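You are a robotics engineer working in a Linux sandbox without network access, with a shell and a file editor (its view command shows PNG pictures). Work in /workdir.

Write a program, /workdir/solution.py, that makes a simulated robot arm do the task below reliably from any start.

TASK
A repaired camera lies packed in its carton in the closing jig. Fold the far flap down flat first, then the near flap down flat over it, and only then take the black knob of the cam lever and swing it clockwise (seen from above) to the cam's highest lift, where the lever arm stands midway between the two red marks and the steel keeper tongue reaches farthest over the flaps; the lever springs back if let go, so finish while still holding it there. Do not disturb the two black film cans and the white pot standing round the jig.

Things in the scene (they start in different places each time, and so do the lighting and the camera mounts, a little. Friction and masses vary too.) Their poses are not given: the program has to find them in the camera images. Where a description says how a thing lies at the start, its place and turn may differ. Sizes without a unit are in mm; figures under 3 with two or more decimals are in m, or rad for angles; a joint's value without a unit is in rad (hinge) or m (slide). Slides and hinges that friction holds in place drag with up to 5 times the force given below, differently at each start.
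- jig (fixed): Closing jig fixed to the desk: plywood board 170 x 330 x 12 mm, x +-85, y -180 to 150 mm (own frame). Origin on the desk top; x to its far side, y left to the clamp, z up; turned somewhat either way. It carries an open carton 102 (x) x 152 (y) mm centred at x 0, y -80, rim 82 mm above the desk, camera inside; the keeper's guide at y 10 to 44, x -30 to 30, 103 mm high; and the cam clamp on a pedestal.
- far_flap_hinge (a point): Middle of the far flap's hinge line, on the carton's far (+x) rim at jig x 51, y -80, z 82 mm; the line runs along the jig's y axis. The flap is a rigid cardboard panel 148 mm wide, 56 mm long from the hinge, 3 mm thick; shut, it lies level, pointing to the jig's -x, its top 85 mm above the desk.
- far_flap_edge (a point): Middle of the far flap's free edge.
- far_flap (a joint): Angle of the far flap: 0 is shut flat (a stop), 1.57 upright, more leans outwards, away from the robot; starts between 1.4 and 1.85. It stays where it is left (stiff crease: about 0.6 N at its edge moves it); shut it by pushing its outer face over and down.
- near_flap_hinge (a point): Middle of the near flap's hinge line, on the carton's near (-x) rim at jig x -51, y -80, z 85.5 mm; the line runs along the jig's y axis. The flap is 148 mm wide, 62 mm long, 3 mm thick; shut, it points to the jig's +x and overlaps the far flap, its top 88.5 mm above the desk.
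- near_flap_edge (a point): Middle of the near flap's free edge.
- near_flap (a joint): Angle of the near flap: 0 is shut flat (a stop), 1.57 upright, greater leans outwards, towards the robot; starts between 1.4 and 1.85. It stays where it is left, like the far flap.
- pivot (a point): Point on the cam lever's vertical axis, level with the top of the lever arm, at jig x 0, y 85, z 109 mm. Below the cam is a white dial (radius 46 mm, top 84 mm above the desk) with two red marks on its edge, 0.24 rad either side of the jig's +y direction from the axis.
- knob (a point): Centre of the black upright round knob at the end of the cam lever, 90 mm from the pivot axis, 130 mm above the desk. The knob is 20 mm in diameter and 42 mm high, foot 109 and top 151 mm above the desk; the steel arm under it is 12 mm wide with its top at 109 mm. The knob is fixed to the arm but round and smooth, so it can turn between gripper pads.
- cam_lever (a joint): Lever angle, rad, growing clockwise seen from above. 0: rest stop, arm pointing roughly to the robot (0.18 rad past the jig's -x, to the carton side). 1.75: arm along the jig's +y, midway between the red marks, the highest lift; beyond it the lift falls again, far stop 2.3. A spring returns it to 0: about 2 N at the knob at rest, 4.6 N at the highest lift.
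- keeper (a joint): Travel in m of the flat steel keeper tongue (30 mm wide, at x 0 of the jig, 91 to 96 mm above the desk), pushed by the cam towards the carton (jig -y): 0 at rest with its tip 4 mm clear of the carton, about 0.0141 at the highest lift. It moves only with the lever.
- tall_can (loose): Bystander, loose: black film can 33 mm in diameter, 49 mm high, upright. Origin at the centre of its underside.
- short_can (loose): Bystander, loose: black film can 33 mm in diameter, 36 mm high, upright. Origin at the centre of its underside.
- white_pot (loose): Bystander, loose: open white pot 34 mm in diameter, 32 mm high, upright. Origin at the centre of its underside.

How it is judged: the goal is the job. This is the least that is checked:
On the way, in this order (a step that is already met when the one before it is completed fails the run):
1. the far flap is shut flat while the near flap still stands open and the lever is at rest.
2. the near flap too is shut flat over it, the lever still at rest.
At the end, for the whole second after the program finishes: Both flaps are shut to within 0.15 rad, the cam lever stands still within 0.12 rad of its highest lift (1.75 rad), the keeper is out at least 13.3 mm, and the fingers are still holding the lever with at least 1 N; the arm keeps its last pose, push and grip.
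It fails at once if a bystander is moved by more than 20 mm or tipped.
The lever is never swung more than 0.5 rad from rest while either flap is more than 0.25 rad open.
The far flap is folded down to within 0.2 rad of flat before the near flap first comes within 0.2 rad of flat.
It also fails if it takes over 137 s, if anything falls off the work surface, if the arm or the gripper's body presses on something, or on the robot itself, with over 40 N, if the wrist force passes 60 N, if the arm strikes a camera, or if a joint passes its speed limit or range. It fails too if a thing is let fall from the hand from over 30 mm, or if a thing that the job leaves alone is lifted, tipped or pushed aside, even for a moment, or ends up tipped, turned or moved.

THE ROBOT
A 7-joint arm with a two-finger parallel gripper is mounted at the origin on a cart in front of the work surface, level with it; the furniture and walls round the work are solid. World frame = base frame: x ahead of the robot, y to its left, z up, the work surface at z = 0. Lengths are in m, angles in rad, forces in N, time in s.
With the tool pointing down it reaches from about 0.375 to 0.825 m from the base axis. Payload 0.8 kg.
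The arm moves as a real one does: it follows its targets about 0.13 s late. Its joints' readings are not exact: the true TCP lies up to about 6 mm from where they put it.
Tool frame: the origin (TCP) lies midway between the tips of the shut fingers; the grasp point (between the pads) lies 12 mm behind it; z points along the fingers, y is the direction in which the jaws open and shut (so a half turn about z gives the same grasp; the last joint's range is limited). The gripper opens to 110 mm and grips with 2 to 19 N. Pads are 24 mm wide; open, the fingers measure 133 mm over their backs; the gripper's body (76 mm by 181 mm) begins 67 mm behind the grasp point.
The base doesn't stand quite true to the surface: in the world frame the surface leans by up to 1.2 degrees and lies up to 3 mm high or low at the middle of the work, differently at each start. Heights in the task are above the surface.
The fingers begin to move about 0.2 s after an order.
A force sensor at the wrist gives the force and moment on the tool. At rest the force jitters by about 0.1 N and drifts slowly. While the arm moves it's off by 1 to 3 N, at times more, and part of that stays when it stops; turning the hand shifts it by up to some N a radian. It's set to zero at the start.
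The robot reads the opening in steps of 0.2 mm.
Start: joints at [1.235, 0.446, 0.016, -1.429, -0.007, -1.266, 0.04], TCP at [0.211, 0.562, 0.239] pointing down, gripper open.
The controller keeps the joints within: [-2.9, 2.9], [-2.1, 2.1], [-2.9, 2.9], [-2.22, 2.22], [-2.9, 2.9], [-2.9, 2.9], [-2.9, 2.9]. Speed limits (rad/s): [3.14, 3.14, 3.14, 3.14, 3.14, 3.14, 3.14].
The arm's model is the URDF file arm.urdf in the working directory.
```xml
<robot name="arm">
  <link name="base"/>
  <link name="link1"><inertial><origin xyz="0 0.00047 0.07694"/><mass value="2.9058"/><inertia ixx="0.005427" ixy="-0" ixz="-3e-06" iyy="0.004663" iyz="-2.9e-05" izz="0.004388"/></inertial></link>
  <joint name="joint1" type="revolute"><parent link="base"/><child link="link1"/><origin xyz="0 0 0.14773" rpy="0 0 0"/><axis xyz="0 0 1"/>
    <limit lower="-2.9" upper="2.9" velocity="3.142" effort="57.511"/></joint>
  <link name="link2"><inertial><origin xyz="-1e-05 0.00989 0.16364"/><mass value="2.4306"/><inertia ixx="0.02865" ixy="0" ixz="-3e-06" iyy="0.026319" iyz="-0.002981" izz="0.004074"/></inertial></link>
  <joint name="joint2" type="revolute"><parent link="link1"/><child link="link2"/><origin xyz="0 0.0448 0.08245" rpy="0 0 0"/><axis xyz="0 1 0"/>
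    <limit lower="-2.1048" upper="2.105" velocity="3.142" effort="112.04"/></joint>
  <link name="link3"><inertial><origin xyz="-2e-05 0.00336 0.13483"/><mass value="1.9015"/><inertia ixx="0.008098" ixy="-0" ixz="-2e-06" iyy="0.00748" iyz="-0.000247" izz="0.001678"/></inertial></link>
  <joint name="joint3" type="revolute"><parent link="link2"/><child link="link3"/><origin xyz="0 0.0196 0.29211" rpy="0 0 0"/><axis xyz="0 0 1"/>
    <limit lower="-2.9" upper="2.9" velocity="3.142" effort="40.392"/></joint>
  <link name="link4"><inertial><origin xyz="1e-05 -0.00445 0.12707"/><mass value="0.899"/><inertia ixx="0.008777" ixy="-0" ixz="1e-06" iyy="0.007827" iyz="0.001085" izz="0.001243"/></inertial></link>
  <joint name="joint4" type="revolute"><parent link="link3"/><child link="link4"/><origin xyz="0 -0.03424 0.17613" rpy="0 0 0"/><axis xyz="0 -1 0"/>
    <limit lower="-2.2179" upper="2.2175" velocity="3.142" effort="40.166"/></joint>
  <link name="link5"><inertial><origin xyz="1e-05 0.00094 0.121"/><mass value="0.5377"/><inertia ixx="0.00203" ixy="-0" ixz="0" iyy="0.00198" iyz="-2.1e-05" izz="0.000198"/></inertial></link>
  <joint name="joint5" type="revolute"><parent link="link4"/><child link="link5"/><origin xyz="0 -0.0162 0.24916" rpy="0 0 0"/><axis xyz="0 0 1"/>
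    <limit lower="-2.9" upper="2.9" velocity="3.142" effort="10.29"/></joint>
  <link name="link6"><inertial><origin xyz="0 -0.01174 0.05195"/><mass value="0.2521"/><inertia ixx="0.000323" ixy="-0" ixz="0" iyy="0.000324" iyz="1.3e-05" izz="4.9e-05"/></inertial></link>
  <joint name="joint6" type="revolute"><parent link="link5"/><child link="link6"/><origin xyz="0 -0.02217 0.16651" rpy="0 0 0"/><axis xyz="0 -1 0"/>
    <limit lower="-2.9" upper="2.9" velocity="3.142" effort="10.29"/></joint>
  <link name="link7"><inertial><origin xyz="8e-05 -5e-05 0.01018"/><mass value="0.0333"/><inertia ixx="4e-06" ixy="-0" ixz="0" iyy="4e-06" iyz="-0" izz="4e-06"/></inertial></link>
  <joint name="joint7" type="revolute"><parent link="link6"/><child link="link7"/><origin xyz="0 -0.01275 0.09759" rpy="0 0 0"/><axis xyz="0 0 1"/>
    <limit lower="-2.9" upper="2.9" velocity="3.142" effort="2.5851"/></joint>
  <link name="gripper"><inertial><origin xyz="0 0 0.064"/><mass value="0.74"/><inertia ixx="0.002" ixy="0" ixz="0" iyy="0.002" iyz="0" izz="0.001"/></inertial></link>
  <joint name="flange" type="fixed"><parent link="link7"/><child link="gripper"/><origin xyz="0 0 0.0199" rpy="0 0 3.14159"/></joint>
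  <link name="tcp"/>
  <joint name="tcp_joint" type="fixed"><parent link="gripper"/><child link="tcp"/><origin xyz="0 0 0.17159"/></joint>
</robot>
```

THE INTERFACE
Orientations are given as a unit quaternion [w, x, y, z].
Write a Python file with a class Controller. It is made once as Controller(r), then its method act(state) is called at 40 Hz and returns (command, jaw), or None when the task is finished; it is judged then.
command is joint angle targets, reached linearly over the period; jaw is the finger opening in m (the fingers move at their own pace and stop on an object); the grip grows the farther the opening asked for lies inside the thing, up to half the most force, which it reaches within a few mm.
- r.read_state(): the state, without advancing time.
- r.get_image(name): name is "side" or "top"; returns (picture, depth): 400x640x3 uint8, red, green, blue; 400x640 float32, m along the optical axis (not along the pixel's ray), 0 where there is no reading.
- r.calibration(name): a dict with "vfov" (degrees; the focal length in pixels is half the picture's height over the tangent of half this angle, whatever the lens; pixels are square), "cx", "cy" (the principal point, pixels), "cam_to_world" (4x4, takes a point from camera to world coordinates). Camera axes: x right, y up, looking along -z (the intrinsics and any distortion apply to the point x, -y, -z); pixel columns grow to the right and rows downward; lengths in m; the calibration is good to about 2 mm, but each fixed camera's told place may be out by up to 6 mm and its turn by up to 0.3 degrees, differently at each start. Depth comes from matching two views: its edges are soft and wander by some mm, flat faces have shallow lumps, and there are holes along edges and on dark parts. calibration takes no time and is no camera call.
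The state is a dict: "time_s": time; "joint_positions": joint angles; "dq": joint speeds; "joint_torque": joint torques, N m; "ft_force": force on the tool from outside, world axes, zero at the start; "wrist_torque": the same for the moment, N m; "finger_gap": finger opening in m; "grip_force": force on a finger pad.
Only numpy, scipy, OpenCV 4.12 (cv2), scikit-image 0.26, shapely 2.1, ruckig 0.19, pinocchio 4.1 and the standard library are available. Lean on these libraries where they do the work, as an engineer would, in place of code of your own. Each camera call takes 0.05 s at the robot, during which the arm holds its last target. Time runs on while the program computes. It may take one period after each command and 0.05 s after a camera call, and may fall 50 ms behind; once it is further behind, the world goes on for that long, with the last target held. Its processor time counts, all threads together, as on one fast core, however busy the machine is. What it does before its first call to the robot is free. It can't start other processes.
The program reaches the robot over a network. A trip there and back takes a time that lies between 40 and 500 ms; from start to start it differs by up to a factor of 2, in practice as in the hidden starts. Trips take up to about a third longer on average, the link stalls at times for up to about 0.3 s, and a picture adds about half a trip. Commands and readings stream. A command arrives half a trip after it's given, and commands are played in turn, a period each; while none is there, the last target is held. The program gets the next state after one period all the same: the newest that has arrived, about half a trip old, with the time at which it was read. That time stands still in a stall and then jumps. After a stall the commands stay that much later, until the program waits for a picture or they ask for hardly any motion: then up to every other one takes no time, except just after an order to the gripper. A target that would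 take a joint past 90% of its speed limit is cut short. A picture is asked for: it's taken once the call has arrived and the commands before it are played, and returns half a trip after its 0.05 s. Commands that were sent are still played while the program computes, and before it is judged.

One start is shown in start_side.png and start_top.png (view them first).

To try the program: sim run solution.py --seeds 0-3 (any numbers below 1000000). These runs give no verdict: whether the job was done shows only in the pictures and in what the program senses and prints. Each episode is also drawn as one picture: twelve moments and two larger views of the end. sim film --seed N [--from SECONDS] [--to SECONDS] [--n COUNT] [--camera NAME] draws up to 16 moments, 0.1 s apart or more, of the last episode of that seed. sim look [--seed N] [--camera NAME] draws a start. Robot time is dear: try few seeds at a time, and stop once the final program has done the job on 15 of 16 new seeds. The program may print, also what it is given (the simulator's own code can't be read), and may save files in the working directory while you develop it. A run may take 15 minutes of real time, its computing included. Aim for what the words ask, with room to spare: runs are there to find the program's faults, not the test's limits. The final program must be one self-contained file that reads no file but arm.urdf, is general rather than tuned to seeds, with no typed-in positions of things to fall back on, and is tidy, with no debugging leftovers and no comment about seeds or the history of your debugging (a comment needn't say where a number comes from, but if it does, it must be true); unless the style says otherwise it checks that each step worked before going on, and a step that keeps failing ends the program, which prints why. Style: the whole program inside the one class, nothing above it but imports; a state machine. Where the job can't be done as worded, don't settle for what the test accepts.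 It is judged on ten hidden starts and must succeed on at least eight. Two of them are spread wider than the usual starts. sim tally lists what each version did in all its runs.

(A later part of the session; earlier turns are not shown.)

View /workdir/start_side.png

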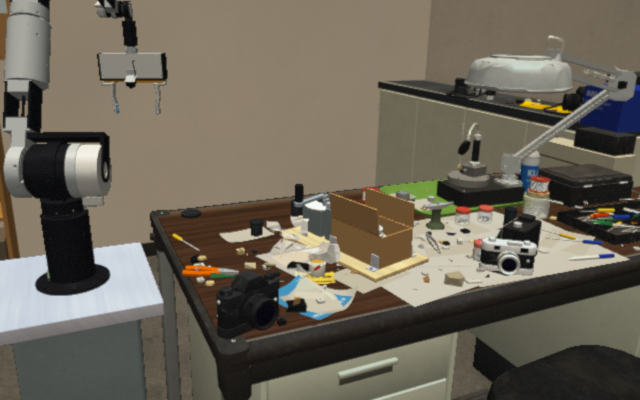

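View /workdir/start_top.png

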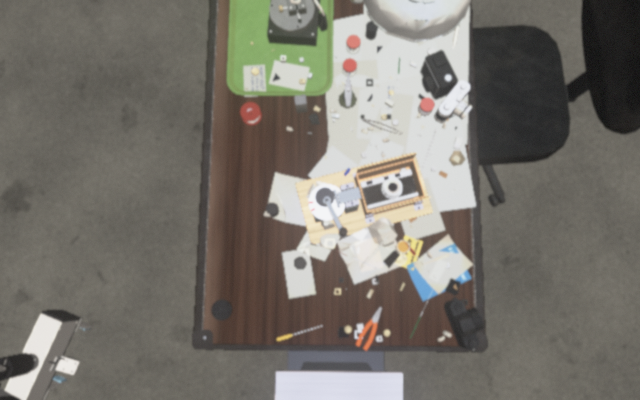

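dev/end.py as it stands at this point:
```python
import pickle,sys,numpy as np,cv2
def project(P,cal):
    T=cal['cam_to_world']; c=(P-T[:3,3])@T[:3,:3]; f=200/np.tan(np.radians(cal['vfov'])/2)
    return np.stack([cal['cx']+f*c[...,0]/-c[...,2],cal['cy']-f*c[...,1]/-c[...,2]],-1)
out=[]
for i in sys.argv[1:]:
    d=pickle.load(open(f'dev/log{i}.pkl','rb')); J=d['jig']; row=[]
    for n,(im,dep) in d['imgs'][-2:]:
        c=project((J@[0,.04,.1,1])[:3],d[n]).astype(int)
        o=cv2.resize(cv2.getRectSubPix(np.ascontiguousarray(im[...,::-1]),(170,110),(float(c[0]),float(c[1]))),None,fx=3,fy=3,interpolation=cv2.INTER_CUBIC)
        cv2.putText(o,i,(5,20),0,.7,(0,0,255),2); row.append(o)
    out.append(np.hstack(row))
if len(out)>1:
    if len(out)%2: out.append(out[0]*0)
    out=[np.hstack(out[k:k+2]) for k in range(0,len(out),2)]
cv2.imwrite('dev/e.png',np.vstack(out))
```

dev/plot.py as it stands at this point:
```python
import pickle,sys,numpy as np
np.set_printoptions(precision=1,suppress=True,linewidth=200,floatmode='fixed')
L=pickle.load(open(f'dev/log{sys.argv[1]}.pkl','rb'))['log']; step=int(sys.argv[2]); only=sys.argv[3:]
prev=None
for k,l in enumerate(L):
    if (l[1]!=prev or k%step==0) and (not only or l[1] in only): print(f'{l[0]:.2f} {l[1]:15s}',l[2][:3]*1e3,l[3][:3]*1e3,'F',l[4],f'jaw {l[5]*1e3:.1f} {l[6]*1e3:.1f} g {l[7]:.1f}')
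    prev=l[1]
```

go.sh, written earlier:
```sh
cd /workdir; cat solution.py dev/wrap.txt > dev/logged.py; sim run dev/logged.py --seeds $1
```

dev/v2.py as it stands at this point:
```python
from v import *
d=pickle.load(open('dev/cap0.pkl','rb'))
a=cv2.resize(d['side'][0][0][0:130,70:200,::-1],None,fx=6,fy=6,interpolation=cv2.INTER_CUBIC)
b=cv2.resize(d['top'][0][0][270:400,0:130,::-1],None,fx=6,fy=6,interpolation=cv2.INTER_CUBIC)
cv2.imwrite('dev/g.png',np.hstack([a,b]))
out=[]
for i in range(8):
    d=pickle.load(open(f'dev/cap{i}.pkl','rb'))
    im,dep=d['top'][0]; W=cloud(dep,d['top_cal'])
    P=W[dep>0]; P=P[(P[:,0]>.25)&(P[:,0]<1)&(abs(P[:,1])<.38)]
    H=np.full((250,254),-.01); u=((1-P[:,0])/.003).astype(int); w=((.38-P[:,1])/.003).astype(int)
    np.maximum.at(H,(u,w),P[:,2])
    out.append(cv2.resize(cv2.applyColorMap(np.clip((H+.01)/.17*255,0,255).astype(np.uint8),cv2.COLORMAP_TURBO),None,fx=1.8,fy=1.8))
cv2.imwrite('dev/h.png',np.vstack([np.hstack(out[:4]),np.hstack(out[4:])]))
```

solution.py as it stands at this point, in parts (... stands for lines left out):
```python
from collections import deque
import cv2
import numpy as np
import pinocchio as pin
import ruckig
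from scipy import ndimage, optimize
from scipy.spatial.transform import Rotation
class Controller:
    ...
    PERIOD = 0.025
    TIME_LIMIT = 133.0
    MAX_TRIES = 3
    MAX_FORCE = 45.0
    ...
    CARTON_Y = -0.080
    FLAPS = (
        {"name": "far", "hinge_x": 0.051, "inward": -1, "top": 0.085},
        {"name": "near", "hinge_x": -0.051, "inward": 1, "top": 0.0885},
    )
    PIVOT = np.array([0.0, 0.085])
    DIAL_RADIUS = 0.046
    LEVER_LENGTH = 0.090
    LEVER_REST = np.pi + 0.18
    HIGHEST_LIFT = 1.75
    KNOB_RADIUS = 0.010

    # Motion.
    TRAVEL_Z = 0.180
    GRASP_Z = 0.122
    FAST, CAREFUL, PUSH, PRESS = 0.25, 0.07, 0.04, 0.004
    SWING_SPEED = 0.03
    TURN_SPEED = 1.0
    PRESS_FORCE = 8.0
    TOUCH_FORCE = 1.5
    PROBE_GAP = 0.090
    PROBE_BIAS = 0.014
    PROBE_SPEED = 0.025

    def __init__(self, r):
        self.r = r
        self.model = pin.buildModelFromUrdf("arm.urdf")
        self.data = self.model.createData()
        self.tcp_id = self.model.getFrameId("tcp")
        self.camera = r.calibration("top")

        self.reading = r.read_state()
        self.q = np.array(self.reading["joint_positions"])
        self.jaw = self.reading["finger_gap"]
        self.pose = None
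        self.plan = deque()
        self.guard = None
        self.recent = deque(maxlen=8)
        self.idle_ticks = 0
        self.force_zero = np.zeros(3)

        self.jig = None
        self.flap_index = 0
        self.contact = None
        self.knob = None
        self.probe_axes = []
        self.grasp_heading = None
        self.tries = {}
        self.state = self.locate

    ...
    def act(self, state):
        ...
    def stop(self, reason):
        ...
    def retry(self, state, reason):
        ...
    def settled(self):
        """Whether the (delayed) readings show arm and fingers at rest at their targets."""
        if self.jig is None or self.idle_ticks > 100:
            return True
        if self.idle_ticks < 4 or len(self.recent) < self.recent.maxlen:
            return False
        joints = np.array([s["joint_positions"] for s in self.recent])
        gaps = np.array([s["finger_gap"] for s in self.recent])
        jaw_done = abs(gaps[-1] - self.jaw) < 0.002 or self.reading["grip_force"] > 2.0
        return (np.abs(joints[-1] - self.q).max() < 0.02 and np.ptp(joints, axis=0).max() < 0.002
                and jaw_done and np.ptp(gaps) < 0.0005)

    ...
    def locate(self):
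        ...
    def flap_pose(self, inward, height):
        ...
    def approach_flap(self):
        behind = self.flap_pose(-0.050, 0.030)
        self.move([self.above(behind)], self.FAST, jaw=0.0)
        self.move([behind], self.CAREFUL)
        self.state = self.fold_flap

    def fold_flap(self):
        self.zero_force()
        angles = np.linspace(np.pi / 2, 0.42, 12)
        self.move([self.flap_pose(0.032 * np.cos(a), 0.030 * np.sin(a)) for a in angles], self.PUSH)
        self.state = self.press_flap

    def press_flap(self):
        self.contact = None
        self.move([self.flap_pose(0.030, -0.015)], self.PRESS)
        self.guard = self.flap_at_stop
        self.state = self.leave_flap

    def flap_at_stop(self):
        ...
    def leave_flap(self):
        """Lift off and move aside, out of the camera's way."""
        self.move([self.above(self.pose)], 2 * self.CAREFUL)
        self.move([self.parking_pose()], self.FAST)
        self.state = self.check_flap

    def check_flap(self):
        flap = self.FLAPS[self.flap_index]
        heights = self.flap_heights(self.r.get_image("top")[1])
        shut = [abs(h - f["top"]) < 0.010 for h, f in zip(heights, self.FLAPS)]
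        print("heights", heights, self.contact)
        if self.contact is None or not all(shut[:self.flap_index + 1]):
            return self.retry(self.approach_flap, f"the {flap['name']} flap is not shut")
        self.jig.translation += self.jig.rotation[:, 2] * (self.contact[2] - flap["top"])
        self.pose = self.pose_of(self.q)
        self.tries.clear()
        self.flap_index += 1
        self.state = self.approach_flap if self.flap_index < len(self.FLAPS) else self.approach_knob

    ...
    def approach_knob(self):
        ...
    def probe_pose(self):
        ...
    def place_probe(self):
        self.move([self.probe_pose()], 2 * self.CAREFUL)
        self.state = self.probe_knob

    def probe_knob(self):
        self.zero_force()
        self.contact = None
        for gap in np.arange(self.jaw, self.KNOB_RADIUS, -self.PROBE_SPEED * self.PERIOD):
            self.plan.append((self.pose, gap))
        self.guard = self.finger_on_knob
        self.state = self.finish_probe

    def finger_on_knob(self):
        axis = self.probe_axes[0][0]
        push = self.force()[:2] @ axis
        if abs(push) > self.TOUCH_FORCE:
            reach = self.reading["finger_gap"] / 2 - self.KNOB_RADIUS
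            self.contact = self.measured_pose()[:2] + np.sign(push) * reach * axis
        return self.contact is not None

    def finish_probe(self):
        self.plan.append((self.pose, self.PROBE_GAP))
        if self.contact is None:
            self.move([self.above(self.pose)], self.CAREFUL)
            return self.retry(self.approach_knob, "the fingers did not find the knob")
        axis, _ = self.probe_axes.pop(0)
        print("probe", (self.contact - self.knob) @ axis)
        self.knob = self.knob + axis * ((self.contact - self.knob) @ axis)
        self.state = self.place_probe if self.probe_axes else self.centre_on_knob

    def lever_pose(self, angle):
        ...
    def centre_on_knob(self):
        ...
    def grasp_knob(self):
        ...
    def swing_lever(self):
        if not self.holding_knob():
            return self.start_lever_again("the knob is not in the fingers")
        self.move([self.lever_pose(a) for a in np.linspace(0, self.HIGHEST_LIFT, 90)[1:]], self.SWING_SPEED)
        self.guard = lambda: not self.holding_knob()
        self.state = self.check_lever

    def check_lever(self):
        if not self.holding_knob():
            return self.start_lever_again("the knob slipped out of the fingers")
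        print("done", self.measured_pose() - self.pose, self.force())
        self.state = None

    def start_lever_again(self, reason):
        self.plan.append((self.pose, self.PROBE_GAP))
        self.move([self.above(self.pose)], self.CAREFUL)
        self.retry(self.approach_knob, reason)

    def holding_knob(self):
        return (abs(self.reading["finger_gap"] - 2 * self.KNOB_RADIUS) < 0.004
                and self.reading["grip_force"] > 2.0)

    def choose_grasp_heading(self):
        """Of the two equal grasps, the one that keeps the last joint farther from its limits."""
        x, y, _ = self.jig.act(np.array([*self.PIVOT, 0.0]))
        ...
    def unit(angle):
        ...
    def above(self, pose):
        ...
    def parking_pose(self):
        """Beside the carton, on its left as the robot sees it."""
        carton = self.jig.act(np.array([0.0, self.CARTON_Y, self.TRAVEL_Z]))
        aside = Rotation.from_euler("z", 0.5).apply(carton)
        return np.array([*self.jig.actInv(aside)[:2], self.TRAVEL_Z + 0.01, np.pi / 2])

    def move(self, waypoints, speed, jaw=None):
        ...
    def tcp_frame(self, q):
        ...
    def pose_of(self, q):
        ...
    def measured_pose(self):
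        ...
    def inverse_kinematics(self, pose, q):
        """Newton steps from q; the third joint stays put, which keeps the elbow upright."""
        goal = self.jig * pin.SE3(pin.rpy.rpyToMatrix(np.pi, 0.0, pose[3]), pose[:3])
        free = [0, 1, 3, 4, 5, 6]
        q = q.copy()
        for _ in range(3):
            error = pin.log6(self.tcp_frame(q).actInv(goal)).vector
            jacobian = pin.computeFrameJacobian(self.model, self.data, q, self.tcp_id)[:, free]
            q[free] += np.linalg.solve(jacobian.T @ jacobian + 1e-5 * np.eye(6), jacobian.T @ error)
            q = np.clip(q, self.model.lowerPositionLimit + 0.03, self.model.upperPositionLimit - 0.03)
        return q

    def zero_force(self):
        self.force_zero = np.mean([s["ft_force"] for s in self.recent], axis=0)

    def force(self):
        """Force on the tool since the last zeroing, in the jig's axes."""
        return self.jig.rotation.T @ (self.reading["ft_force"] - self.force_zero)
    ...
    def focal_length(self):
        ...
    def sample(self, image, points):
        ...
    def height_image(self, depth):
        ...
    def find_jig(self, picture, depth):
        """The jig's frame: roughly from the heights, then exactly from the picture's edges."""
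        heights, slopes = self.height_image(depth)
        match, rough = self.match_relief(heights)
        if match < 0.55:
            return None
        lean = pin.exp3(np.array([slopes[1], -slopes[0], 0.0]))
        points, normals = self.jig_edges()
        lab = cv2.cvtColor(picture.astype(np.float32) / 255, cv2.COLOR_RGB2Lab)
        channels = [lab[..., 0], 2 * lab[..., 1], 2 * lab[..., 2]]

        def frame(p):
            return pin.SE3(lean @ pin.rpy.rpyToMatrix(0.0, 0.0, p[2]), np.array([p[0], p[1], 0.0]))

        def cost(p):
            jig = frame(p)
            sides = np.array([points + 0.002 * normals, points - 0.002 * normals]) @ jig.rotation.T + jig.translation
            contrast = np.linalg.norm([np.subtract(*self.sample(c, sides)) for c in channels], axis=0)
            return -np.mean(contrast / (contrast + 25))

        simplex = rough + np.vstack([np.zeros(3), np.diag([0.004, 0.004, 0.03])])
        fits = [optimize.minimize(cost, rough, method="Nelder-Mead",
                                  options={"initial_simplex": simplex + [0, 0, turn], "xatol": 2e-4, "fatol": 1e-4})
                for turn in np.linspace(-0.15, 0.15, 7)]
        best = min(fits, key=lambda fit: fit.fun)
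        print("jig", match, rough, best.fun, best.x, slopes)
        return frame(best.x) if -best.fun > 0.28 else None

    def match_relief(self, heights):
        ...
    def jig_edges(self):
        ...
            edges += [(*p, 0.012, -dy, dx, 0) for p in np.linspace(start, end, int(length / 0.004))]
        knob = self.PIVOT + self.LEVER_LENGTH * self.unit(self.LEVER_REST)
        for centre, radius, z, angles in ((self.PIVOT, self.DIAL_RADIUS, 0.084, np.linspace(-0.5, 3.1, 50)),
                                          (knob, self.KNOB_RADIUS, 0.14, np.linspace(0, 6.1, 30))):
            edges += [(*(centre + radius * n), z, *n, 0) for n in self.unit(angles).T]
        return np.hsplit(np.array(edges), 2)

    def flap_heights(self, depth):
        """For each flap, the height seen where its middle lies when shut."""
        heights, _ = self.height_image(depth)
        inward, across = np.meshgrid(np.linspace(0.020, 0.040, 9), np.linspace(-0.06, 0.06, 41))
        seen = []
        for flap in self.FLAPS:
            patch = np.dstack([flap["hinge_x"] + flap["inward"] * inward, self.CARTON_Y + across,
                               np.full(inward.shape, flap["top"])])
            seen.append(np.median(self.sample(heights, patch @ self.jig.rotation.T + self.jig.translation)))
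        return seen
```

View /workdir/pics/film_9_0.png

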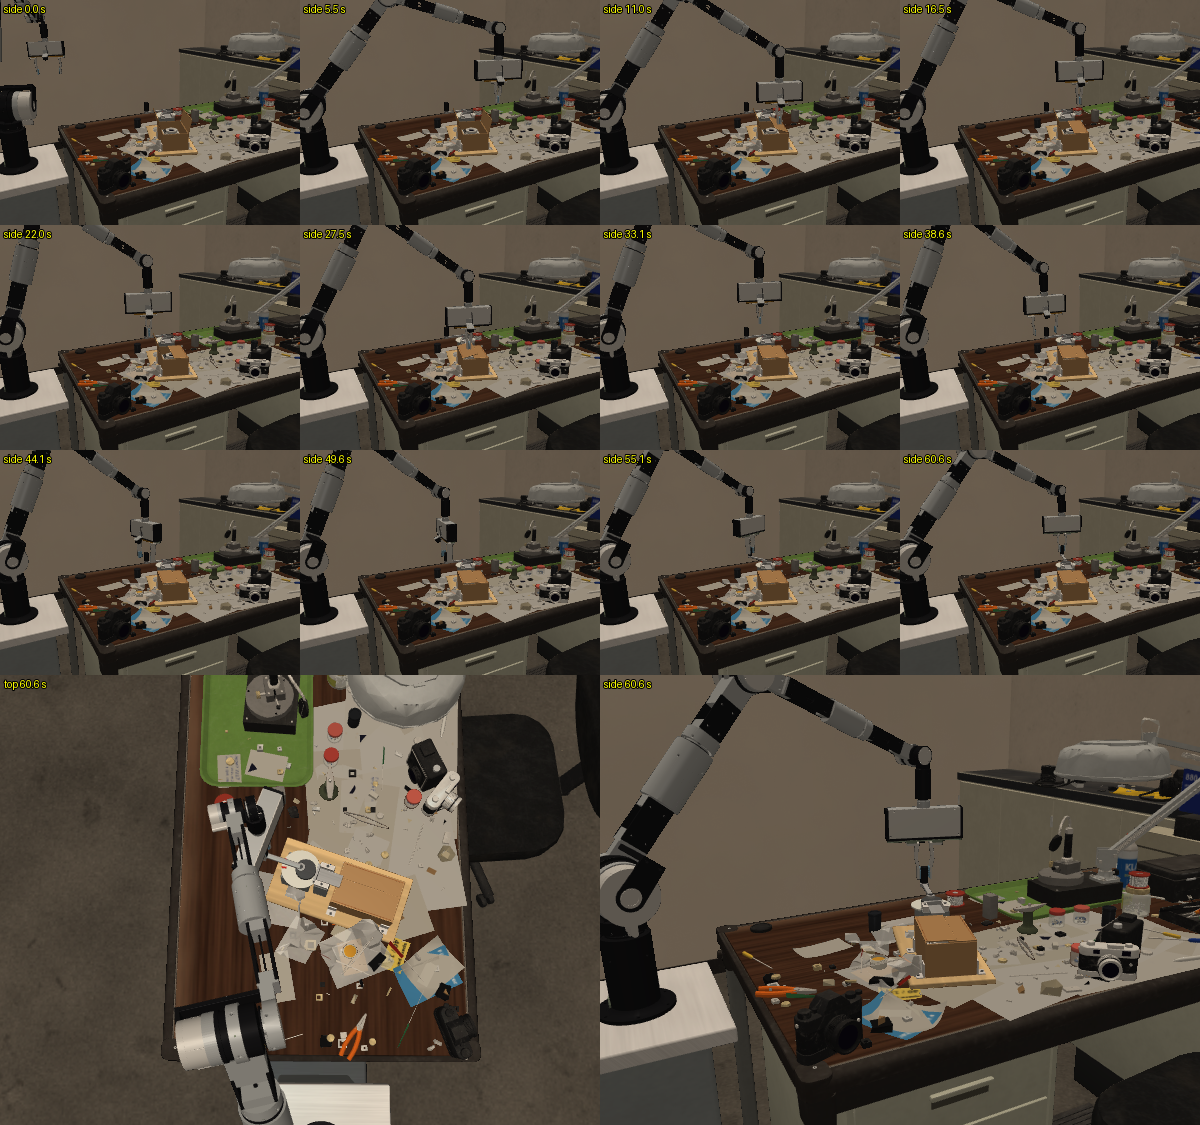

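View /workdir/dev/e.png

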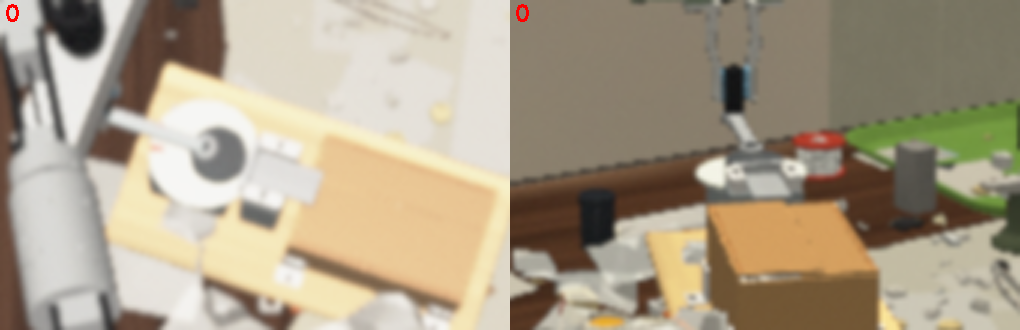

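```bash
cd /workdir; python - <<'E'
s=open('solution.py').read()
def rep(a,b):
    global s
    assert s.count(a)==1,a
    s=s.replace(a,b)
rep('''    FAST, CAREFUL, PUSH, PRESS = 0.25, 0.07, 0.04, 0.004
    SWING_SPEED = 0.03
    TURN_SPEED = 1.0
    PRESS_FORCE = 8.0
    TOUCH_FORCE = 1.5
    PROBE_GAP = 0.090
    PROBE_BIAS = 0.014
    PROBE_SPEED = 0.025
''','''    TRAVEL_SPEED = 0.25
    NEAR_SPEED = 0.10
    PUSH_SPEED = 0.03
    TURN_SPEED = 1.0

    # Touch. The readings come late, so whatever ends on a contact moves slowly.
    PRESS_SPEED = 0.003
    PRESS_FORCE = 10.0  # above the stiffest crease's drag
    PROBE_GAP = 0.100
    PROBE_BIAS = 0.018
    PROBE_SPEED = 0.012
    TOUCH_FORCE = 1.5
    HOLD_FORCE = 3.0
''')
s=s.replace('2 * self.CAREFUL','self.NEAR_SPEED').replace('self.CAREFUL','self.NEAR_SPEED').replace('self.FAST','self.TRAVEL_SPEED').replace('self.PUSH)','self.PUSH_SPEED)').replace('self.PRESS)','self.PRESS_SPEED)').replace('self.SWING_SPEED','self.PUSH_SPEED')
rep('''        self.camera = r.cal''','''        self.lower = self.model.lowerPositionLimit + 0.05
        self.upper = self.model.upperPositionLimit - 0.05
        self.upper[3] = -0.3  # the elbow is never stretched straight
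        self.camera = r.cal''')
rep('''self.idle_ticks > 100''','''self.idle_ticks * self.PERIOD > 3.0''')
rep('''self.idle_ticks < 4 or''','''self.idle_ticks * self.PERIOD < 0.5 or''')
rep('''        jaw_done = abs(gaps[-1] - self.jaw) < 0.002 or self.reading["grip_force"] > 2.0
''','''        squeezing = gaps[-1] > self.jaw and self.reading["grip_force"] > self.HOLD_FORCE
        jaw_done = squeezing or abs(gaps[-1] - self.jaw) < 0.002
''')
rep('flap_pose(-0.050, 0.030)','flap_pose(-0.057, 0.030)')
rep('0.032 * np.cos(a)','0.036 * np.cos(a)')
rep('flap_pose(0.030, -0.015)','flap_pose(0.033, -0.018)')
rep('''        self.move([self.flap_pose(0.036 * np.cos(a), 0.030 * np.sin(a)) for a in angles], self.PUSH_SPEED)
''','''        arc = [self.flap_pose(0.036 * np.cos(a), 0.030 * np.sin(a)) for a in angles]
        self.move(arc, self.PUSH_SPEED)
''')
rep('''        self.jig.translation +=''','''        if any(shut[self.flap_index + 1:]):
            return self.stop("the near flap went down before its turn")
        self.jig.translation +=''')
rep('''        for gap in np.arange(self.jaw, self.KNOB_RADIUS, -self.PROBE_SPEED * self.PERIOD):
''','''        widest = 2 * (self.KNOB_RADIUS + 2 * self.PROBE_BIAS)
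        for gap in np.arange(widest, self.KNOB_RADIUS, -self.PROBE_SPEED * self.PERIOD):
''')
rep('''        if abs(push) > self.TOUCH_FORCE:
''','''        if abs(push) > self.TOUCH_FORCE or self.holding_knob():
''')
rep('''        self.move([self.lever_pose(a) for a in np.linspace(0, self.HIGHEST_LIFT, 90)[1:]], self.PUSH_SPEED)
''','''        self.turn_lever(0.0, self.HIGHEST_LIFT)

    def turn_lever(self, start, end):
        self.move([self.lever_pose(a) for a in np.linspace(start, end, 90)[1:]], self.PUSH_SPEED)
        self.plan.extend([self.plan[-1]] * int(1.5 / self.PERIOD))
        self.lever_target = end
''')
rep('''        print("done", self.measured_pose() - self.pose, self.force())
        self.state = None
''','''        short = self.HIGHEST_LIFT - self.lever_angle()
        if abs(short) > 0.025:
            self.turn_lever(self.lever_target, self.lever_target + np.clip(short, -0.1, 0.1))
            return self.retry(self.check_lever, f"the lever stands {abs(short):.2f} rad off its highest lift")
        print(f"Done: both flaps shut, lever held at {self.lever_angle():.2f} rad.")
        self.state = None

    def lever_angle(self):
        """The lever's angle as given by where the hand holds the knob."""
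        pivot = self.knob - self.LEVER_LENGTH * self.unit(self.LEVER_REST)
        x, y = self.measured_pose()[:2] - pivot
        return self.LEVER_REST - np.arctan2(y, x) % (2 * np.pi)
''')
rep('''        self.grasp_heading = None
''','''        self.grasp_heading = None
        self.lever_target = 0.0
''')
rep('''and self.reading["grip_force"] > 2.0)''','''and self.reading["grip_force"] > self.HOLD_FORCE)''')
a=s.index('        """Newton steps'); b=s.index('    def zero_force')
s=s[:a]+'''        """Bounded Newton steps from q, the third joint kept still so that the elbow stays upright.

        Position outweighs orientation: at the edge of its reach the tool leans a little.
        """
        goal = self.jig * pin.SE3(pin.rpy.rpyToMatrix(np.pi, 0.0, pose[3]), pose[:3])
        free = [0, 1, 3, 4, 5, 6]
        weights = np.array([1, 1, 1, 0.03, 0.03, 0.03])
        q = q.copy()
        for _ in range(2):
            error = pin.log6(self.tcp_frame(q).actInv(goal)).vector
            jacobian = pin.computeFrameJacobian(self.model, self.data, q, self.tcp_id)[:, free]
            bounds = (self.lower - q)[free], (self.upper - q)[free]
            q[free] += optimize.lsq_linear(weights[:, None] * jacobian, weights * error, bounds, method="bvls").x
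        return q

'''+s[b:]
open('solution.py','w').write(s)
E
cat > dev/kin.py <<'E'
import sys,pickle,numpy as np,time,pinocchio as pin,itertools,io,contextlib
sys.path.insert(0,'.')
from solution import Controller
d=pickle.load(open('dev/cap0.pkl','rb'))
class R:
    def calibration(s,n): return d[n+'_cal']
    def read_state(s): return d['st']
for x,y,yaw in itertools.product((.46,.7),(-.22,.18),(-.95,0,.6)):
    c=Controller(R()); c.jig=pin.SE3(pin.rpy.rpyToMatrix(0,0,yaw),np.array([x,y,0.])); c.pose=c.pose_of(c.q); c.recent.append(d['st'])
    S=dict(v=0,e=0,t=0,q7=0,n=0,cpu=0)
    def run(f):
        f()
        while c.plan:
            c.pose,c.jaw=c.plan.popleft(); t=time.perf_counter(); q=c.inverse_kinematics(c.pose,c.q); S['cpu']=max(S['cpu'],time.perf_counter()-t)
            S['v']=max(S['v'],abs(q-c.q).max()*40); c.q=q; S['e']=max(S['e'],np.linalg.norm((c.pose_of(q)-c.pose)[:3])*1e3); S['t']=max(S['t'],np.arccos(min(1,-c.tcp_frame(q).rotation[2,2]))); S['q7']=max(S['q7'],abs(q[6])); S['n']+=.025
    for c.flap_index in (0,1):
        for f in (c.approach_flap,c.fold_flap,c.press_flap,c.leave_flap): run(f)
    run(c.approach_knob); run(c.place_probe); c.probe_axes.pop(0); run(c.place_probe); run(c.centre_on_knob); run(lambda:c.turn_lever(0,1.75))
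    print(x,y,yaw,{k:round(float(v),3) for k,v in S.items()})
E
python dev/kin.py
```

```text
0.46 -0.22 -0.95 {'v': 0.966, 'e': 0.01, 't': 0.003, 'q7': 2.368, 'n': 54.275, 'cpu': 0.003}
0.46 -0.22 0 {'v': 0.991, 'e': 0.0, 't': 0.0, 'q7': 2.227, 'n': 55.7, 'cpu': 0.003}
0.46 -0.22 0.6 {'v': 1.021, 'e': 0.342, 't': 0.096, 'q7': 2.85, 'n': 56.2, 'cpu': 0.003}
0.46 0.18 -0.95 {'v': 1.025, 'e': 0.0, 't': 0.0, 'q7': 1.772, 'n': 52.625, 'cpu': 0.002}
0.46 0.18 0 {'v': 0.965, 'e': 0.141, 't': 0.041, 'q7': 2.271, 'n': 52.925, 'cpu': 0.003}
0.46 0.18 0.6 {'v': 0.98, 'e': 0.0, 't': 0.0, 'q7': 1.991, 'n': 53.675, 'cpu': 0.003}
0.7 -0.22 -0.95 {'v': 0.977, 'e': 0.0, 't': 0.0, 'q7': 2.408, 'n': 56.2, 'cpu': 0.002}
0.7 -0.22 0 {'v': 2.03, 'e': 0.222, 't': 0.07, 'q7': 2.002, 'n': 57.575, 'cpu': 0.001}
0.7 -0.22 0.6 {'v': 2.215, 'e': 0.246, 't': 0.077, 'q7': 2.684, 'n': 58.25, 'cpu': 0.001}
0.7 0.18 -0.95 {'v': 1.02, 'e': 0.345, 't': 0.111, 'q7': 1.953, 'n': 54.775, 'cpu': 0.001}
0.7 0.18 0 {'v': 0.979, 'e': 0.0, 't': 0.0, 'q7': 2.072, 'n': 55.45, 'cpu': 0.001}
0.7 0.18 0.6 {'v': 1.533, 'e': 0.122, 't': 0.038, 'q7': 2.052, 'n': 56.275, 'cpu': 0.001}
```

```bash
cd /workdir; bash dev/go.sh 4-7 | cut -c1-200
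```

```text
seed 4: ran (73.46 s, 0.5 s of it while the program computed)
  peaks (forces smoothed over 0.04 s; joint_speed as a share of its limit): {'wrist_N': 20.5, 'joint_speed': 0.31}
  printed:
    jig 0.8071711659431458 [0.646 0.1   0.1  ] -0.5176611542701721 [0.64181352 0.10101903 0.04794622] [-0.01381391 -0.00492494]
    heights [np.float64(0.08448962317124424), np.float64(0.054189766574865725)] [ 0.01821915 -0.08008254  0.08490338  1.57094699]
    heights [np.float64(0.08523163228031765), np.float64(0.08561742680318282)] [-0.01796338 -0.08002849  0.0885119   1.57075439]
    probe -0.0007126420125334091
    probe 0.0014476047199888332
    Done: both flaps shut, lever held at 1.73 rad.
    log 2
seed 5: ran (74.35 s, 0.34 s of it while the program computed)
  peaks (forces smoothed over 0.04 s; joint_speed as a share of its limit): {'wrist_N': 17.99, 'joint_speed': 0.31}
  printed:
    jig 0.8661823868751526 [ 0.602 -0.02   0.1  ] -0.4595716893672943 [ 0.60358129 -0.01719532  0.06998259] [-0.00075669  0.01443041]
    heights [np.float64(0.08458000144524673), np.float64(0.05052756789561199)] [ 0.018024   -0.08021314  0.08129135  1.57052615]
    heights [np.float64(0.08323269670007748), np.float64(0.0863314569966943)] [-0.01795316 -0.07996533  0.08852741  1.57072188]
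    probe 0.0006970130693563775
    probe -0.002284462285789582
    Trying again: the lever stands 0.05 rad off its highest lift.
    Done: both flaps shut, lever held at 1.75 rad.
    log 3
seed 6: ran (70.48 s, 0.34 s of it while the program computed)
  peaks (forces smoothed over 0.04 s; joint_speed as a share of its limit): {'wrist_N': 18.87, 'joint_speed': 0.31}
  printed:
    jig 0.7540421485900879 [ 0.598 -0.152 -0.38 ] -0.42768236994743347 [ 0.58941066 -0.14762003 -0.47690424] [-0.01538884 -0.00350175]
    heights [np.float64(0.08163990061788307), np.float64(0.05044532867383238)] [ 0.01805661 -0.07986736  0.08411507  1.57107799]
    heights [np.float64(0.08082889868091751), np.float64(0.0844457248583953)] [-0.01796621 -0.08001019  0.08859743  1.57078393]
    probe 0.002610762630085622
    probe -0.003266634962100079
    Done: both flaps shut, lever held at 1.73 rad.
    log 4
seed 7: ran (66.57 s, 0.19 s of it while the program computed)
  peaks (forces smoothed over 0.04 s; joint_speed as a share of its limit): {'wrist_N': 20.0, 'joint_speed': 0.31}
  printed:
    jig 0.8553593158721924 [ 0.562 -0.036 -0.66 ] -0.411957710981369 [ 0.56259617 -0.03427322 -0.65887486] [0.01125722 0.01144261]
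    heights [np.float64(0.08202995413424066), np.float64(0.0524492238864887)] [ 0.01801155 -0.07993977  0.08346198  1.57072493]
    heights [np.float64(0.0823465854944545), np.float64(0.08730933050324559)] [-0.01789009 -0.08009385  0.08871544  1.57054002]
    probe 0.0026558941245449787
    probe -0.002344132057965558
    Done: both flaps shut, lever held at 1.74 rad.
    log 1
seed 4 drawn, picture: /workdir/pics/film_13_4.png
seed 5 drawn, picture: /workdir/pics/film_13_5.png
seed 6 drawn, picture: /workdir/pics/film_13_6.png
seed 7 drawn, picture: /workdir/pics/film_13_7.png
4 run
```

```bash
cd /workdir; cat > dev/ang.py <<'E'
import pickle,sys,numpy as np,cv2
from scipy import ndimage
def project(P,cal):
    T=cal['cam_to_world']; c=(P-T[:3,3])@T[:3,:3]; f=200/np.tan(np.radians(cal['vfov'])/2)
    return np.stack([cal['cx']+f*c[...,0]/-c[...,2],cal['cy']-f*c[...,1]/-c[...,2]],-1)
def ang(im,J,cal,A):
    lab=cv2.cvtColor(im.astype(np.float32)/255,cv2.COLOR_RGB2Lab)*[1,2,2]; best=[]
    r=np.linspace(.02,.068,25)
    for a in A:
        u=np.array([np.cos(np.pi+.18-a),np.sin(np.pi+.18-a),0]); n=np.array([-u[1],u[0],0])
        def S(o):
            uv=project((np.array([0,.085,.109])+r[:,None]*u+o*n)@J[:3,:3].T+[*J[:2,3],0],cal)
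            return np.array([ndimage.map_coordinates(lab[...,k],[uv[:,1],uv[:,0]],order=1) for k in range(3)])
        d=[np.linalg.norm(S(s*.004)-S(s*.008),axis=0) for s in (1,-1)]
        best.append(np.mean(np.sqrt(d[0]*d[1])))
    return A[np.argmax(best)],max(best)
for i in sys.argv[1:]:
    d=pickle.load(open(f'dev/log{i}.pkl','rb')); L=d['log']
    pk={}
    for l in L: pk[l[1]]=max(pk.get(l[1],0),np.linalg.norm(l[4]))
    sw=[l for l in L if l[1]=='check_lever']
    print(i,'rest %.3f (%.1f)'%ang(d['imgs'][0][1][0],d['jig'],d['top'],np.arange(-.3,.3,.005)),'end %.3f (%.1f)'%ang(d['imgs'][-2][1][0],d['jig'],d['top'],np.arange(1.4,2.1,.005)),
      'F',L[-1][4].round(1),'grip',round(L[-1][7],1),'mingrip',round(min(l[7] for l in sw),1),'last1s %.1fmm'%(1e3*np.ptp([l[3][:2] for l in L[-40:]],axis=0).max()),{k:round(float(v)) for k,v in pk.items() if k in('fold_flap','press_flap','check_flap','place_probe','centre_on_knob','check_lever')})
E
python dev/ang.py 0 1 2 3 4; python dev/end.py 1 2 3 4; python dev/plot.py 3 16 check_lever | tail -22
```

View /workdir/dev/e.png

```text
0 rest -0.185 (3.7) end 1.745 (17.4) F [-7.5 -4.7  4.2] grip 9.6 mingrip 9.5 last1s 18.5mm {'fold_flap': 3, 'press_flap': 3, 'check_flap': 20, 'place_probe': 21, 'centre_on_knob': 12, 'check_lever': 10}
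1 rest -0.010 (10.4) end 1.740 (20.0) F [-6.  -2.8  1.4] grip 9.6 mingrip 9.5 last1s 0.1mm {'fold_flap': 3, 'press_flap': 3, 'check_flap': 20, 'place_probe': 18, 'centre_on_knob': 8, 'check_lever': 7}
2 rest -0.025 (15.3) end 1.720 (22.7) F [-1.1 -3.3  3. ] grip 9.5 mingrip 9.5 last1s 0.1mm {'fold_flap': 2, 'press_flap': 6, 'check_flap': 18, 'place_probe': 20, 'centre_on_knob': 9, 'check_lever': 5}
3 rest -0.025 (20.6) end 1.750 (20.0) F [-6.2 -1.   3.9] grip 9.5 mingrip 9.5 last1s 0.1mm {'fold_flap': 2, 'press_flap': 5, 'check_flap': 16, 'place_probe': 18, 'centre_on_knob': 14, 'check_lever': 10}
4 rest -0.010 (14.9) end 1.720 (12.1) F [-5.1 -6.6  3.4] grip 9.5 mingrip 9.4 last1s 0.1mm {'fold_flap': 2, 'press_flap': 4, 'check_flap': 17, 'place_probe': 19, 'centre_on_knob': 7, 'check_lever': 9}
62.58 check_lever     [-86.9 114.2 122.0] [-91.3  94.3 122.0] F [ 2.3 -1.1  2.1] jaw 10.0 19.9 g 9.5
62.93 check_lever     [-82.5 125.4 122.0] [-90.5 103.1 122.2] F [ 6.5 -3.7 -5.2] jaw 10.0 19.9 g 9.5
63.38 check_lever     [-76.7 135.9 122.0] [-87.5 115.7 122.2] F [ 4.4 -3.4 -3.5] jaw 10.0 19.9 g 9.5
63.77 check_lever     [-69.6 145.5 122.0] [-83.6 126.0 122.2] F [ 2.7 -3.3 -2.1] jaw 10.0 19.9 g 9.5
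64.18 check_lever     [-61.2 154.1 122.0] [-78.0 136.4 122.2] F [ 0.5 -4.2 -0.5] jaw 10.0 19.9 g 9.5
64.55 check_lever     [-51.8 161.5 122.0] [-71.6 145.2 122.2] F [-0.4 -2.8  0.9] jaw 10.0 19.9 g 9.5
64.89 check_lever     [-41.4 167.6 122.0] [-64.7 152.6 122.2] F [-1.7 -2.1  1.2] jaw 10.0 19.9 g 9.5
65.39 check_lever     [-30.4 172.2 122.0] [-53.3 162.1 122.2] F [-3.0 -1.1  2.3] jaw 10.0 19.9 g 9.5
65.78 check_lever     [-18.8 175.4 122.0] [-43.4 168.0 122.2] F [-4.1 -0.3  3.1] jaw 10.0 19.9 g 9.5
66.15 check_lever     [ -6.9 176.9 122.0] [-33.1 172.6 122.2] F [-4.6  0.5  2.5] jaw 10.0 19.9 g 9.5
66.53 check_lever     [ -1.2 177.1 122.0] [-22.0 175.9 122.2] F [-5.1  1.4  2.7] jaw 10.0 19.9 g 9.5
66.95 check_lever     [ -1.2 177.1 122.0] [ -9.8 178.0 122.2] F [-5.2 -1.9  3.5] jaw 10.0 19.9 g 9.5
67.38 check_lever     [ -1.2 177.1 122.0] [ -5.3 178.4 122.2] F [-6.4 -1.2  4.2] jaw 10.0 19.9 g 9.5
67.77 check_lever     [ -1.2 177.1 122.0] [ -5.3 178.4 122.2] F [-6.3 -1.2  4.1] jaw 10.0 19.9 g 9.5
68.18 check_lever     [ -1.2 177.1 122.0] [ -5.3 178.4 122.2] F [-6.2 -1.2  4.2] jaw 10.0 19.9 g 9.5
68.53 check_lever     [ -1.2 177.1 122.0] [ -5.3 178.4 122.2] F [-6.3 -1.2  4.1] jaw 10.0 19.9 g 9.5
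68.91 check_lever     [  1.5 177.1 122.0] [ -5.3 178.4 122.2] F [-6.4 -1.2  4.2] jaw 10.0 19.9 g 9.5
69.33 check_lever     [  2.9 177.0 122.0] [ -5.3 178.4 122.2] F [-6.3 -1.3  4.0] jaw 10.0 19.9 g 9.5
69.76 check_lever     [  2.9 177.0 122.0] [ -1.9 178.4 122.2] F [-6.1 -0.8  4.3] jaw 10.0 19.9 g 9.5
70.18 check_lever     [  2.9 177.0 122.0] [ -1.3 178.5 122.2] F [-6.1 -1.0  4.0] jaw 10.0 19.9 g 9.5
70.59 check_lever     [  2.9 177.0 122.0] [ -1.2 178.4 122.2] F [-6.2 -1.1  4.1] jaw 10.0 19.9 g 9.5
70.97 check_lever     [  2.9 177.0 122.0] [ -1.2 178.5 122.2] F [-6.3 -1.1  4.1] jaw 10.0 19.9 g 9.5
```

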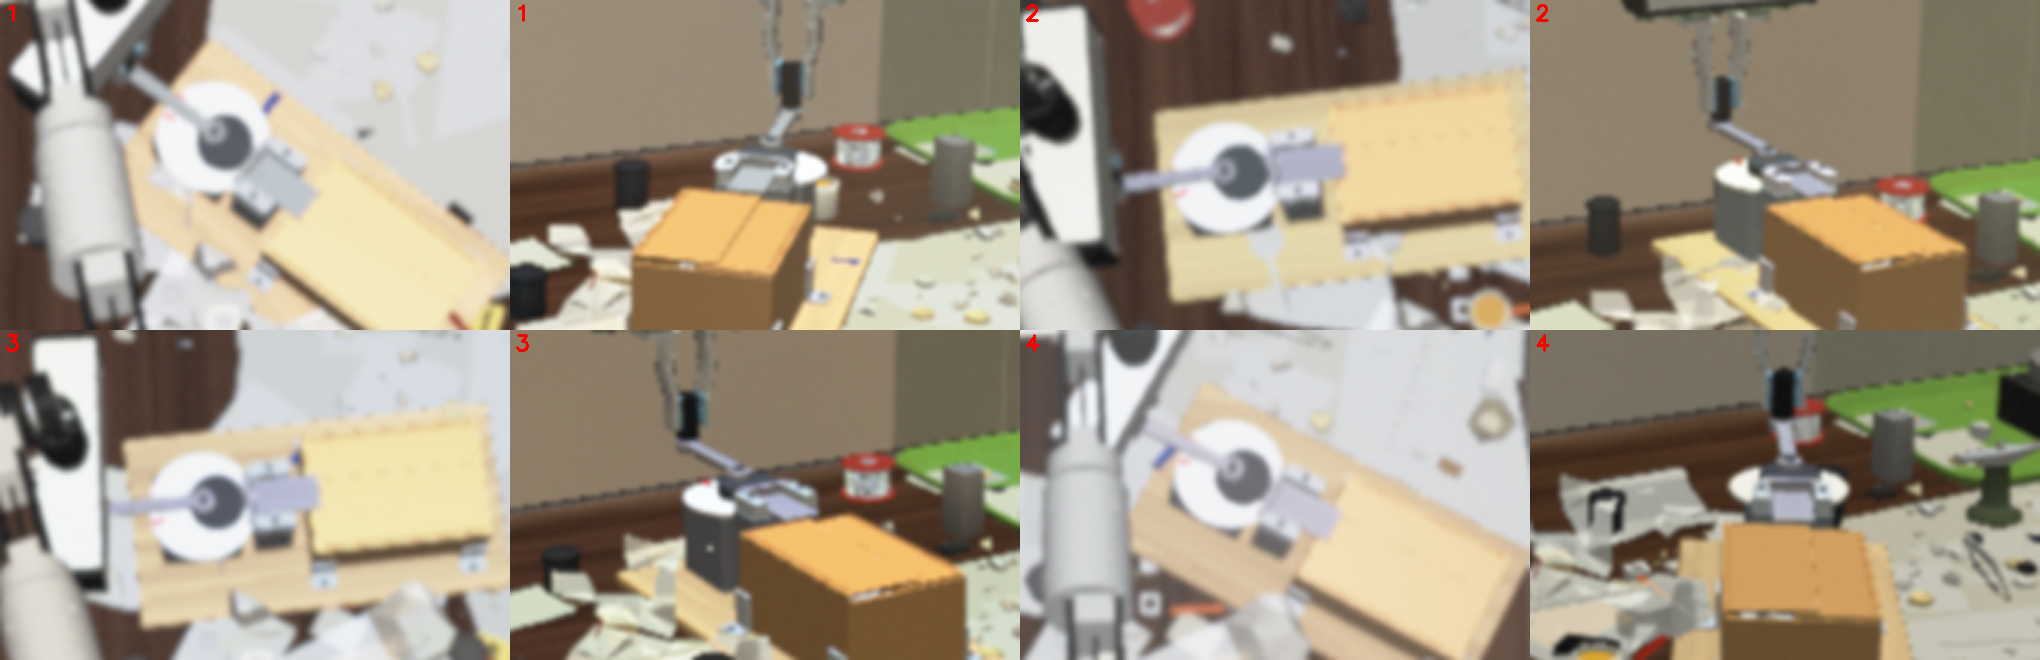

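```bash
cd /workdir; python - <<'E'
s=open('solution.py').read()
def rep(a,b):
    global s
    assert s.count(a)==1,a
    s=s.replace(a,b)
rep('''        heights = self.flap_heights(self.r.get_image("top")[1])
        shut = [abs(h - f["top"]) < 0.010 for h, f in zip(heights, self.FLAPS)]
        print("heights", heights, self.contact)
''','''        _, depth = self.r.get_image("top")
        shut = [misfit < 0.011 for misfit in self.flap_misfits(depth)]
''')
rep('''        print("probe", (self.contact - self.knob) @ axis)
''','')
rep('''        print("jig", match, rough, best.fun, best.x, slopes)
''','')
rep('''    def flap_heights(self, depth):
        """For each flap, the height seen where its middle lies when shut."""''','''    def flap_misfits(self, depth):
        """For each flap, how far the heights seen over its middle stray from a shut flap's."""''')
rep('''        seen = []
''','''        misfits = []
''')
rep('''            seen.append(np.median(self.sample(heights, patch @ self.jig.rotation.T + self.jig.translation)))
        return seen''','''            seen = self.sample(heights, patch @ self.jig.rotation.T + self.jig.translation)
            misfits.append(np.abs(np.median(seen, axis=0) - flap["top"]).max())
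        return misfits''')
rep('''        self.jig.translation +=''','''        # The stop that was felt tells the jig's height as the arm reckons it.
        self.jig.translation +=''')
rep('''    def turn_lever(self, start, end):
''','''    def turn_lever(self, start, end):
        """Carry the knob along its arc, then dwell while the arm creeps onto its target."""
''')
rep('''    def holding_knob(self):
''','''    def holding_knob(self):
''')
rep('''        """Beside the carton, on its left as the robot sees it."""''','''        """To the left of the carton, where the arm does not hide it from the top camera."""''')
open('solution.py','w').write(s)
E
cat > dev/off2.py <<'E'
import sys,pickle,numpy as np,pinocchio as pin
sys.path.insert(0,'.')
from solution import Controller
st=pickle.load(open('dev/cap0.pkl','rb'))['st']
for i in sys.argv[1:]:
    d=pickle.load(open(f'dev/log{i}.pkl','rb'))
    class R:
        def calibration(s,n): return d[n]
        def read_state(s): return st
    c=Controller(R()); c.jig=pin.SE3(d['jig'])
    print(i,'match %.2f'%c.match_relief(c.height_image(d['imgs'][0][1][1])[0])[0],[(1e3*np.array(c.flap_misfits(im[1][1]))).round(1).tolist() for im in d['imgs'][:-1]])
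E
python dev/off2.py 0 1 2 3 4; sed -n 60,290p solution.py
```

```text
0 match 0.76 [[59.5, 38.8], [3.6, 38.6], [2.7, 1.7], [3.6, 3.3]]
1 match 0.86 [[57.1, 39.4], [4.2, 38.3], [4.4, 1.8], [2.1, 1.0]]
2 match 0.81 [[55.0, 38.0], [1.9, 37.7], [1.0, 4.5], [2.2, 2.4]]
3 match 0.87 [[53.8, 40.9], [1.2, 42.2], [2.4, 3.7], [1.6, 4.1]]
4 match 0.75 [[55.1, 40.9], [4.6, 41.6], [6.5, 5.4], [4.4, 4.5]]
        self.r = r
        self.model = pin.buildModelFromUrdf("arm.urdf")
        self.data = self.model.createData()
        self.tcp_id = self.model.getFrameId("tcp")
        self.lower = self.model.lowerPositionLimit + 0.05
        self.upper = self.model.upperPositionLimit - 0.05
        self.upper[3] = -0.3  # the elbow is never stretched straight
        self.camera = r.calibration("top")

        self.reading = r.read_state()
        self.q = np.array(self.reading["joint_positions"])
        self.jaw = self.reading["finger_gap"]
        self.pose = None
        self.plan = deque()
        self.guard = None
        self.recent = deque(maxlen=8)
        self.idle_ticks = 0
        self.force_zero = np.zeros(3)

        self.jig = None
        self.flap_index = 0
        self.contact = None
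        self.knob = None
        self.probe_axes = []
        self.grasp_heading = None
        self.lever_target = 0.0
        self.tries = {}
        self.state = self.locate

    # ------------------------------------------------------------------ state machine

    def act(self, state):
        self.reading = state
        if not self.recent or state["time_s"] > self.recent[-1]["time_s"]:
            self.recent.append(state)
        if state["time_s"] > self.TIME_LIMIT:
            self.stop("out of time")
        elif np.linalg.norm(state["ft_force"]) > self.MAX_FORCE:
            self.stop("the wrist force is too high")
        elif self.guard and self.guard():
            self.guard = None
            self.plan.clear()
            self.state()
        elif not self.plan and self.settled():
            self.guard = None
            self.state()

        if self.state is None:
            return None
        if self.plan:
            self.pose, self.jaw = self.plan.popleft()
            self.q = self.inverse_kinematics(self.pose, self.q)
            self.idle_ticks = 0
        else:
            self.idle_ticks += 1
        return self.q.copy(), self.jaw

    def stop(self, reason):
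        print(f"Stopped at {self.reading['time_s']:.1f} s: {reason}.")
        self.state = None

    def retry(self, state, reason):
        """Go back to a state, or give up if that step has failed too often."""
        self.tries[state] = self.tries.get(state, 0) + 1
        if self.tries[state] >= self.MAX_TRIES:
            self.stop(reason)
        else:
            print(f"Trying again: {reason}.")
            self.state = state

    def settled(self):
        """Whether the (delayed) readings show arm and fingers at rest at their targets."""
        if self.jig is None or self.idle_ticks * self.PERIOD > 3.0:
            return True
        if self.idle_ticks * self.PERIOD < 0.5 or len(self.recent) < self.recent.maxlen:
            return False
        joints = np.array([s["joint_positions"] for s in self.recent])
        gaps = np.array([s["finger_gap"] for s in self.recent])
        squeezing = gaps[-1] > self.jaw and self.reading["grip_force"] > self.HOLD_FORCE
        jaw_done = squeezing or abs(gaps[-1] - self.jaw) < 0.002
        return (np.abs(joints[-1] - self.q).max() < 0.02 and np.ptp(joints, axis=0).max() < 0.002
                and jaw_done and np.ptp(gaps) < 0.0005)

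    # ------------------------------------------------------------------ states: flaps

    def locate(self):
        picture, depth = self.r.get_image("top")
        jig = self.find_jig(picture, depth)
        if jig is None:
            return self.retry(self.locate, "the jig is not to be seen")
        self.jig = jig
        self.pose = self.pose_of(self.q)
        self.state = self.approach_flap

    def flap_pose(self, inward, height):
        """Pose so far inward of the flap's hinge and so high above the shut flap's top."""
        flap = self.FLAPS[self.flap_index]
        x = flap["hinge_x"] + flap["inward"] * inward
        # Jaws across the hinge: the hand's own camera then hangs clear of the standing flap.
        return np.array([x, self.CARTON_Y, flap["top"] + height, np.pi / 2])

    def approach_flap(self):
        behind = self.flap_pose(-0.057, 0.030)
        self.move([self.above(behind)], self.TRAVEL_SPEED, jaw=0.0)
        self.move([behind], self.NEAR_SPEED)
        self.state = self.fold_flap

    def fold_flap(self):
        self.zero_force()
        angles = np.linspace(np.pi / 2, 0.42, 12)
        arc = [self.flap_pose(0.036 * np.cos(a), 0.030 * np.sin(a)) for a in angles]
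        self.move(arc, self.PUSH_SPEED)
        self.state = self.press_flap

    def press_flap(self):
        self.contact = None
        self.move([self.flap_pose(0.033, -0.018)], self.PRESS_SPEED)
        self.guard = self.flap_at_stop
        self.state = self.leave_flap

    def flap_at_stop(self):
        if self.force()[2] > self.PRESS_FORCE:
            self.contact = self.measured_pose()
        return self.contact is not None

    def leave_flap(self):
        """Lift off and move aside, out of the camera's way."""
        self.move([self.above(self.pose)], self.NEAR_SPEED)
        self.move([self.parking_pose()], self.TRAVEL_SPEED)
        self.state = self.check_flap

    def check_flap(self):
        flap = self.FLAPS[self.flap_index]
        _, depth = self.r.get_image("top")
        shut = [misfit < 0.011 for misfit in self.flap_misfits(depth)]
        if self.contact is None or not all(shut[:self.flap_index + 1]):
            return self.retry(self.approach_flap, f"the {flap['name']} flap is not shut")
        if any(shut[self.flap_index + 1:]):
            return self.stop("the near flap went down before its turn")
        # The stop that was felt tells the jig's height as the arm reckons it.
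        self.jig.translation += self.jig.rotation[:, 2] * (self.contact[2] - flap["top"])
        self.pose = self.pose_of(self.q)
        self.tries.clear()
        self.flap_index += 1
        self.state = self.approach_flap if self.flap_index < len(self.FLAPS) else self.approach_knob

    # ------------------------------------------------------------------ states: lever

    def approach_knob(self):
        self.knob = self.PIVOT + self.LEVER_LENGTH * self.unit(self.LEVER_REST)
        self.grasp_heading = self.choose_grasp_heading()
        # Each probe pushes the knob where it cannot yield: along the arm, then onto the rest stop.
        self.probe_axes = [(self.unit(self.LEVER_REST), self.LEVER_REST - np.pi / 2),
                           (self.unit(self.LEVER_REST + np.pi / 2), self.grasp_heading)]
        self.move([self.above(self.probe_pose())], self.TRAVEL_SPEED, jaw=self.PROBE_GAP)
        self.state = self.place_probe

    def probe_pose(self):
        """Jaws round the knob, off centre so that one finger reaches it first."""
        axis, heading = self.probe_axes[0]
        return np.array([*(self.knob + self.PROBE_BIAS * axis), self.GRASP_Z, heading])

    def place_probe(self):
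        self.move([self.probe_pose()], self.NEAR_SPEED)
        self.state = self.probe_knob

    def probe_knob(self):
        self.zero_force()
        self.contact = None
        widest = 2 * (self.KNOB_RADIUS + 2 * self.PROBE_BIAS)
        for gap in np.arange(widest, self.KNOB_RADIUS, -self.PROBE_SPEED * self.PERIOD):
            self.plan.append((self.pose, gap))
        self.guard = self.finger_on_knob
        self.state = self.finish_probe

    def finger_on_knob(self):
        axis = self.probe_axes[0][0]
        push = self.force()[:2] @ axis
        if abs(push) > self.TOUCH_FORCE or self.holding_knob():
            reach = self.reading["finger_gap"] / 2 - self.KNOB_RADIUS
            self.contact = self.measured_pose()[:2] + np.sign(push) * reach * axis
        return self.contact is not None

    def finish_probe(self):
        self.plan.append((self.pose, self.PROBE_GAP))
        if self.contact is None:
            self.move([self.above(self.pose)], self.NEAR_SPEED)
            return self.retry(self.approach_knob, "the fingers did not find the knob")
        axis, _ = self.probe_axes.pop(0)
        self.knob = self.knob + axis * ((self.contact - self.knob) @ axis)
        self.state = self.place_probe if self.probe_axes else self.centre_on_knob

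    def lever_pose(self, angle):
        """Pose holding the knob at a lever angle, the jaws across the lever arm."""
        arm = self.unit(self.LEVER_REST - angle) - self.unit(self.LEVER_REST)
        return np.array([*(self.knob + self.LEVER_LENGTH * arm), self.GRASP_Z, self.grasp_heading - angle])

    def centre_on_knob(self):
        self.move([self.lever_pose(0.0)], self.NEAR_SPEED)
        self.state = self.grasp_knob

    def grasp_knob(self):
        self.zero_force()
        self.plan.append((self.pose, self.KNOB_RADIUS))
        self.state = self.swing_lever

    def swing_lever(self):
        if not self.holding_knob():
            return self.start_lever_again("the knob is not in the fingers")
        self.turn_lever(0.0, self.HIGHEST_LIFT)

    def turn_lever(self, start, end):
        """Carry the knob along its arc, then dwell while the arm creeps onto its target."""
        self.move([self.lever_pose(a) for a in np.linspace(start, end, 90)[1:]], self.PUSH_SPEED)
        self.plan.extend([self.plan[-1]] * int(1.5 / self.PERIOD))
        self.lever_target = end
        self.guard = lambda: not self.holding_knob()
        self.state = self.check_lever

    def check_lever(self):
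        if not self.holding_knob():
            return self.start_lever_again("the knob slipped out of the fingers")
        short = self.HIGHEST_LIFT - self.lever_angle()
        if abs(short) > 0.025:
            self.turn_lever(self.lever_target, self.lever_target + np.clip(short, -0.1, 0.1))
            return self.retry(self.check_lever, f"the lever stands {abs(short):.2f} rad off its highest lift")
        print(f"Done: both flaps shut, lever held at {self.lever_angle():.2f} rad.")
        self.state = None

    def lever_angle(self):
        """The lever's angle as given by where the hand holds the knob."""
```

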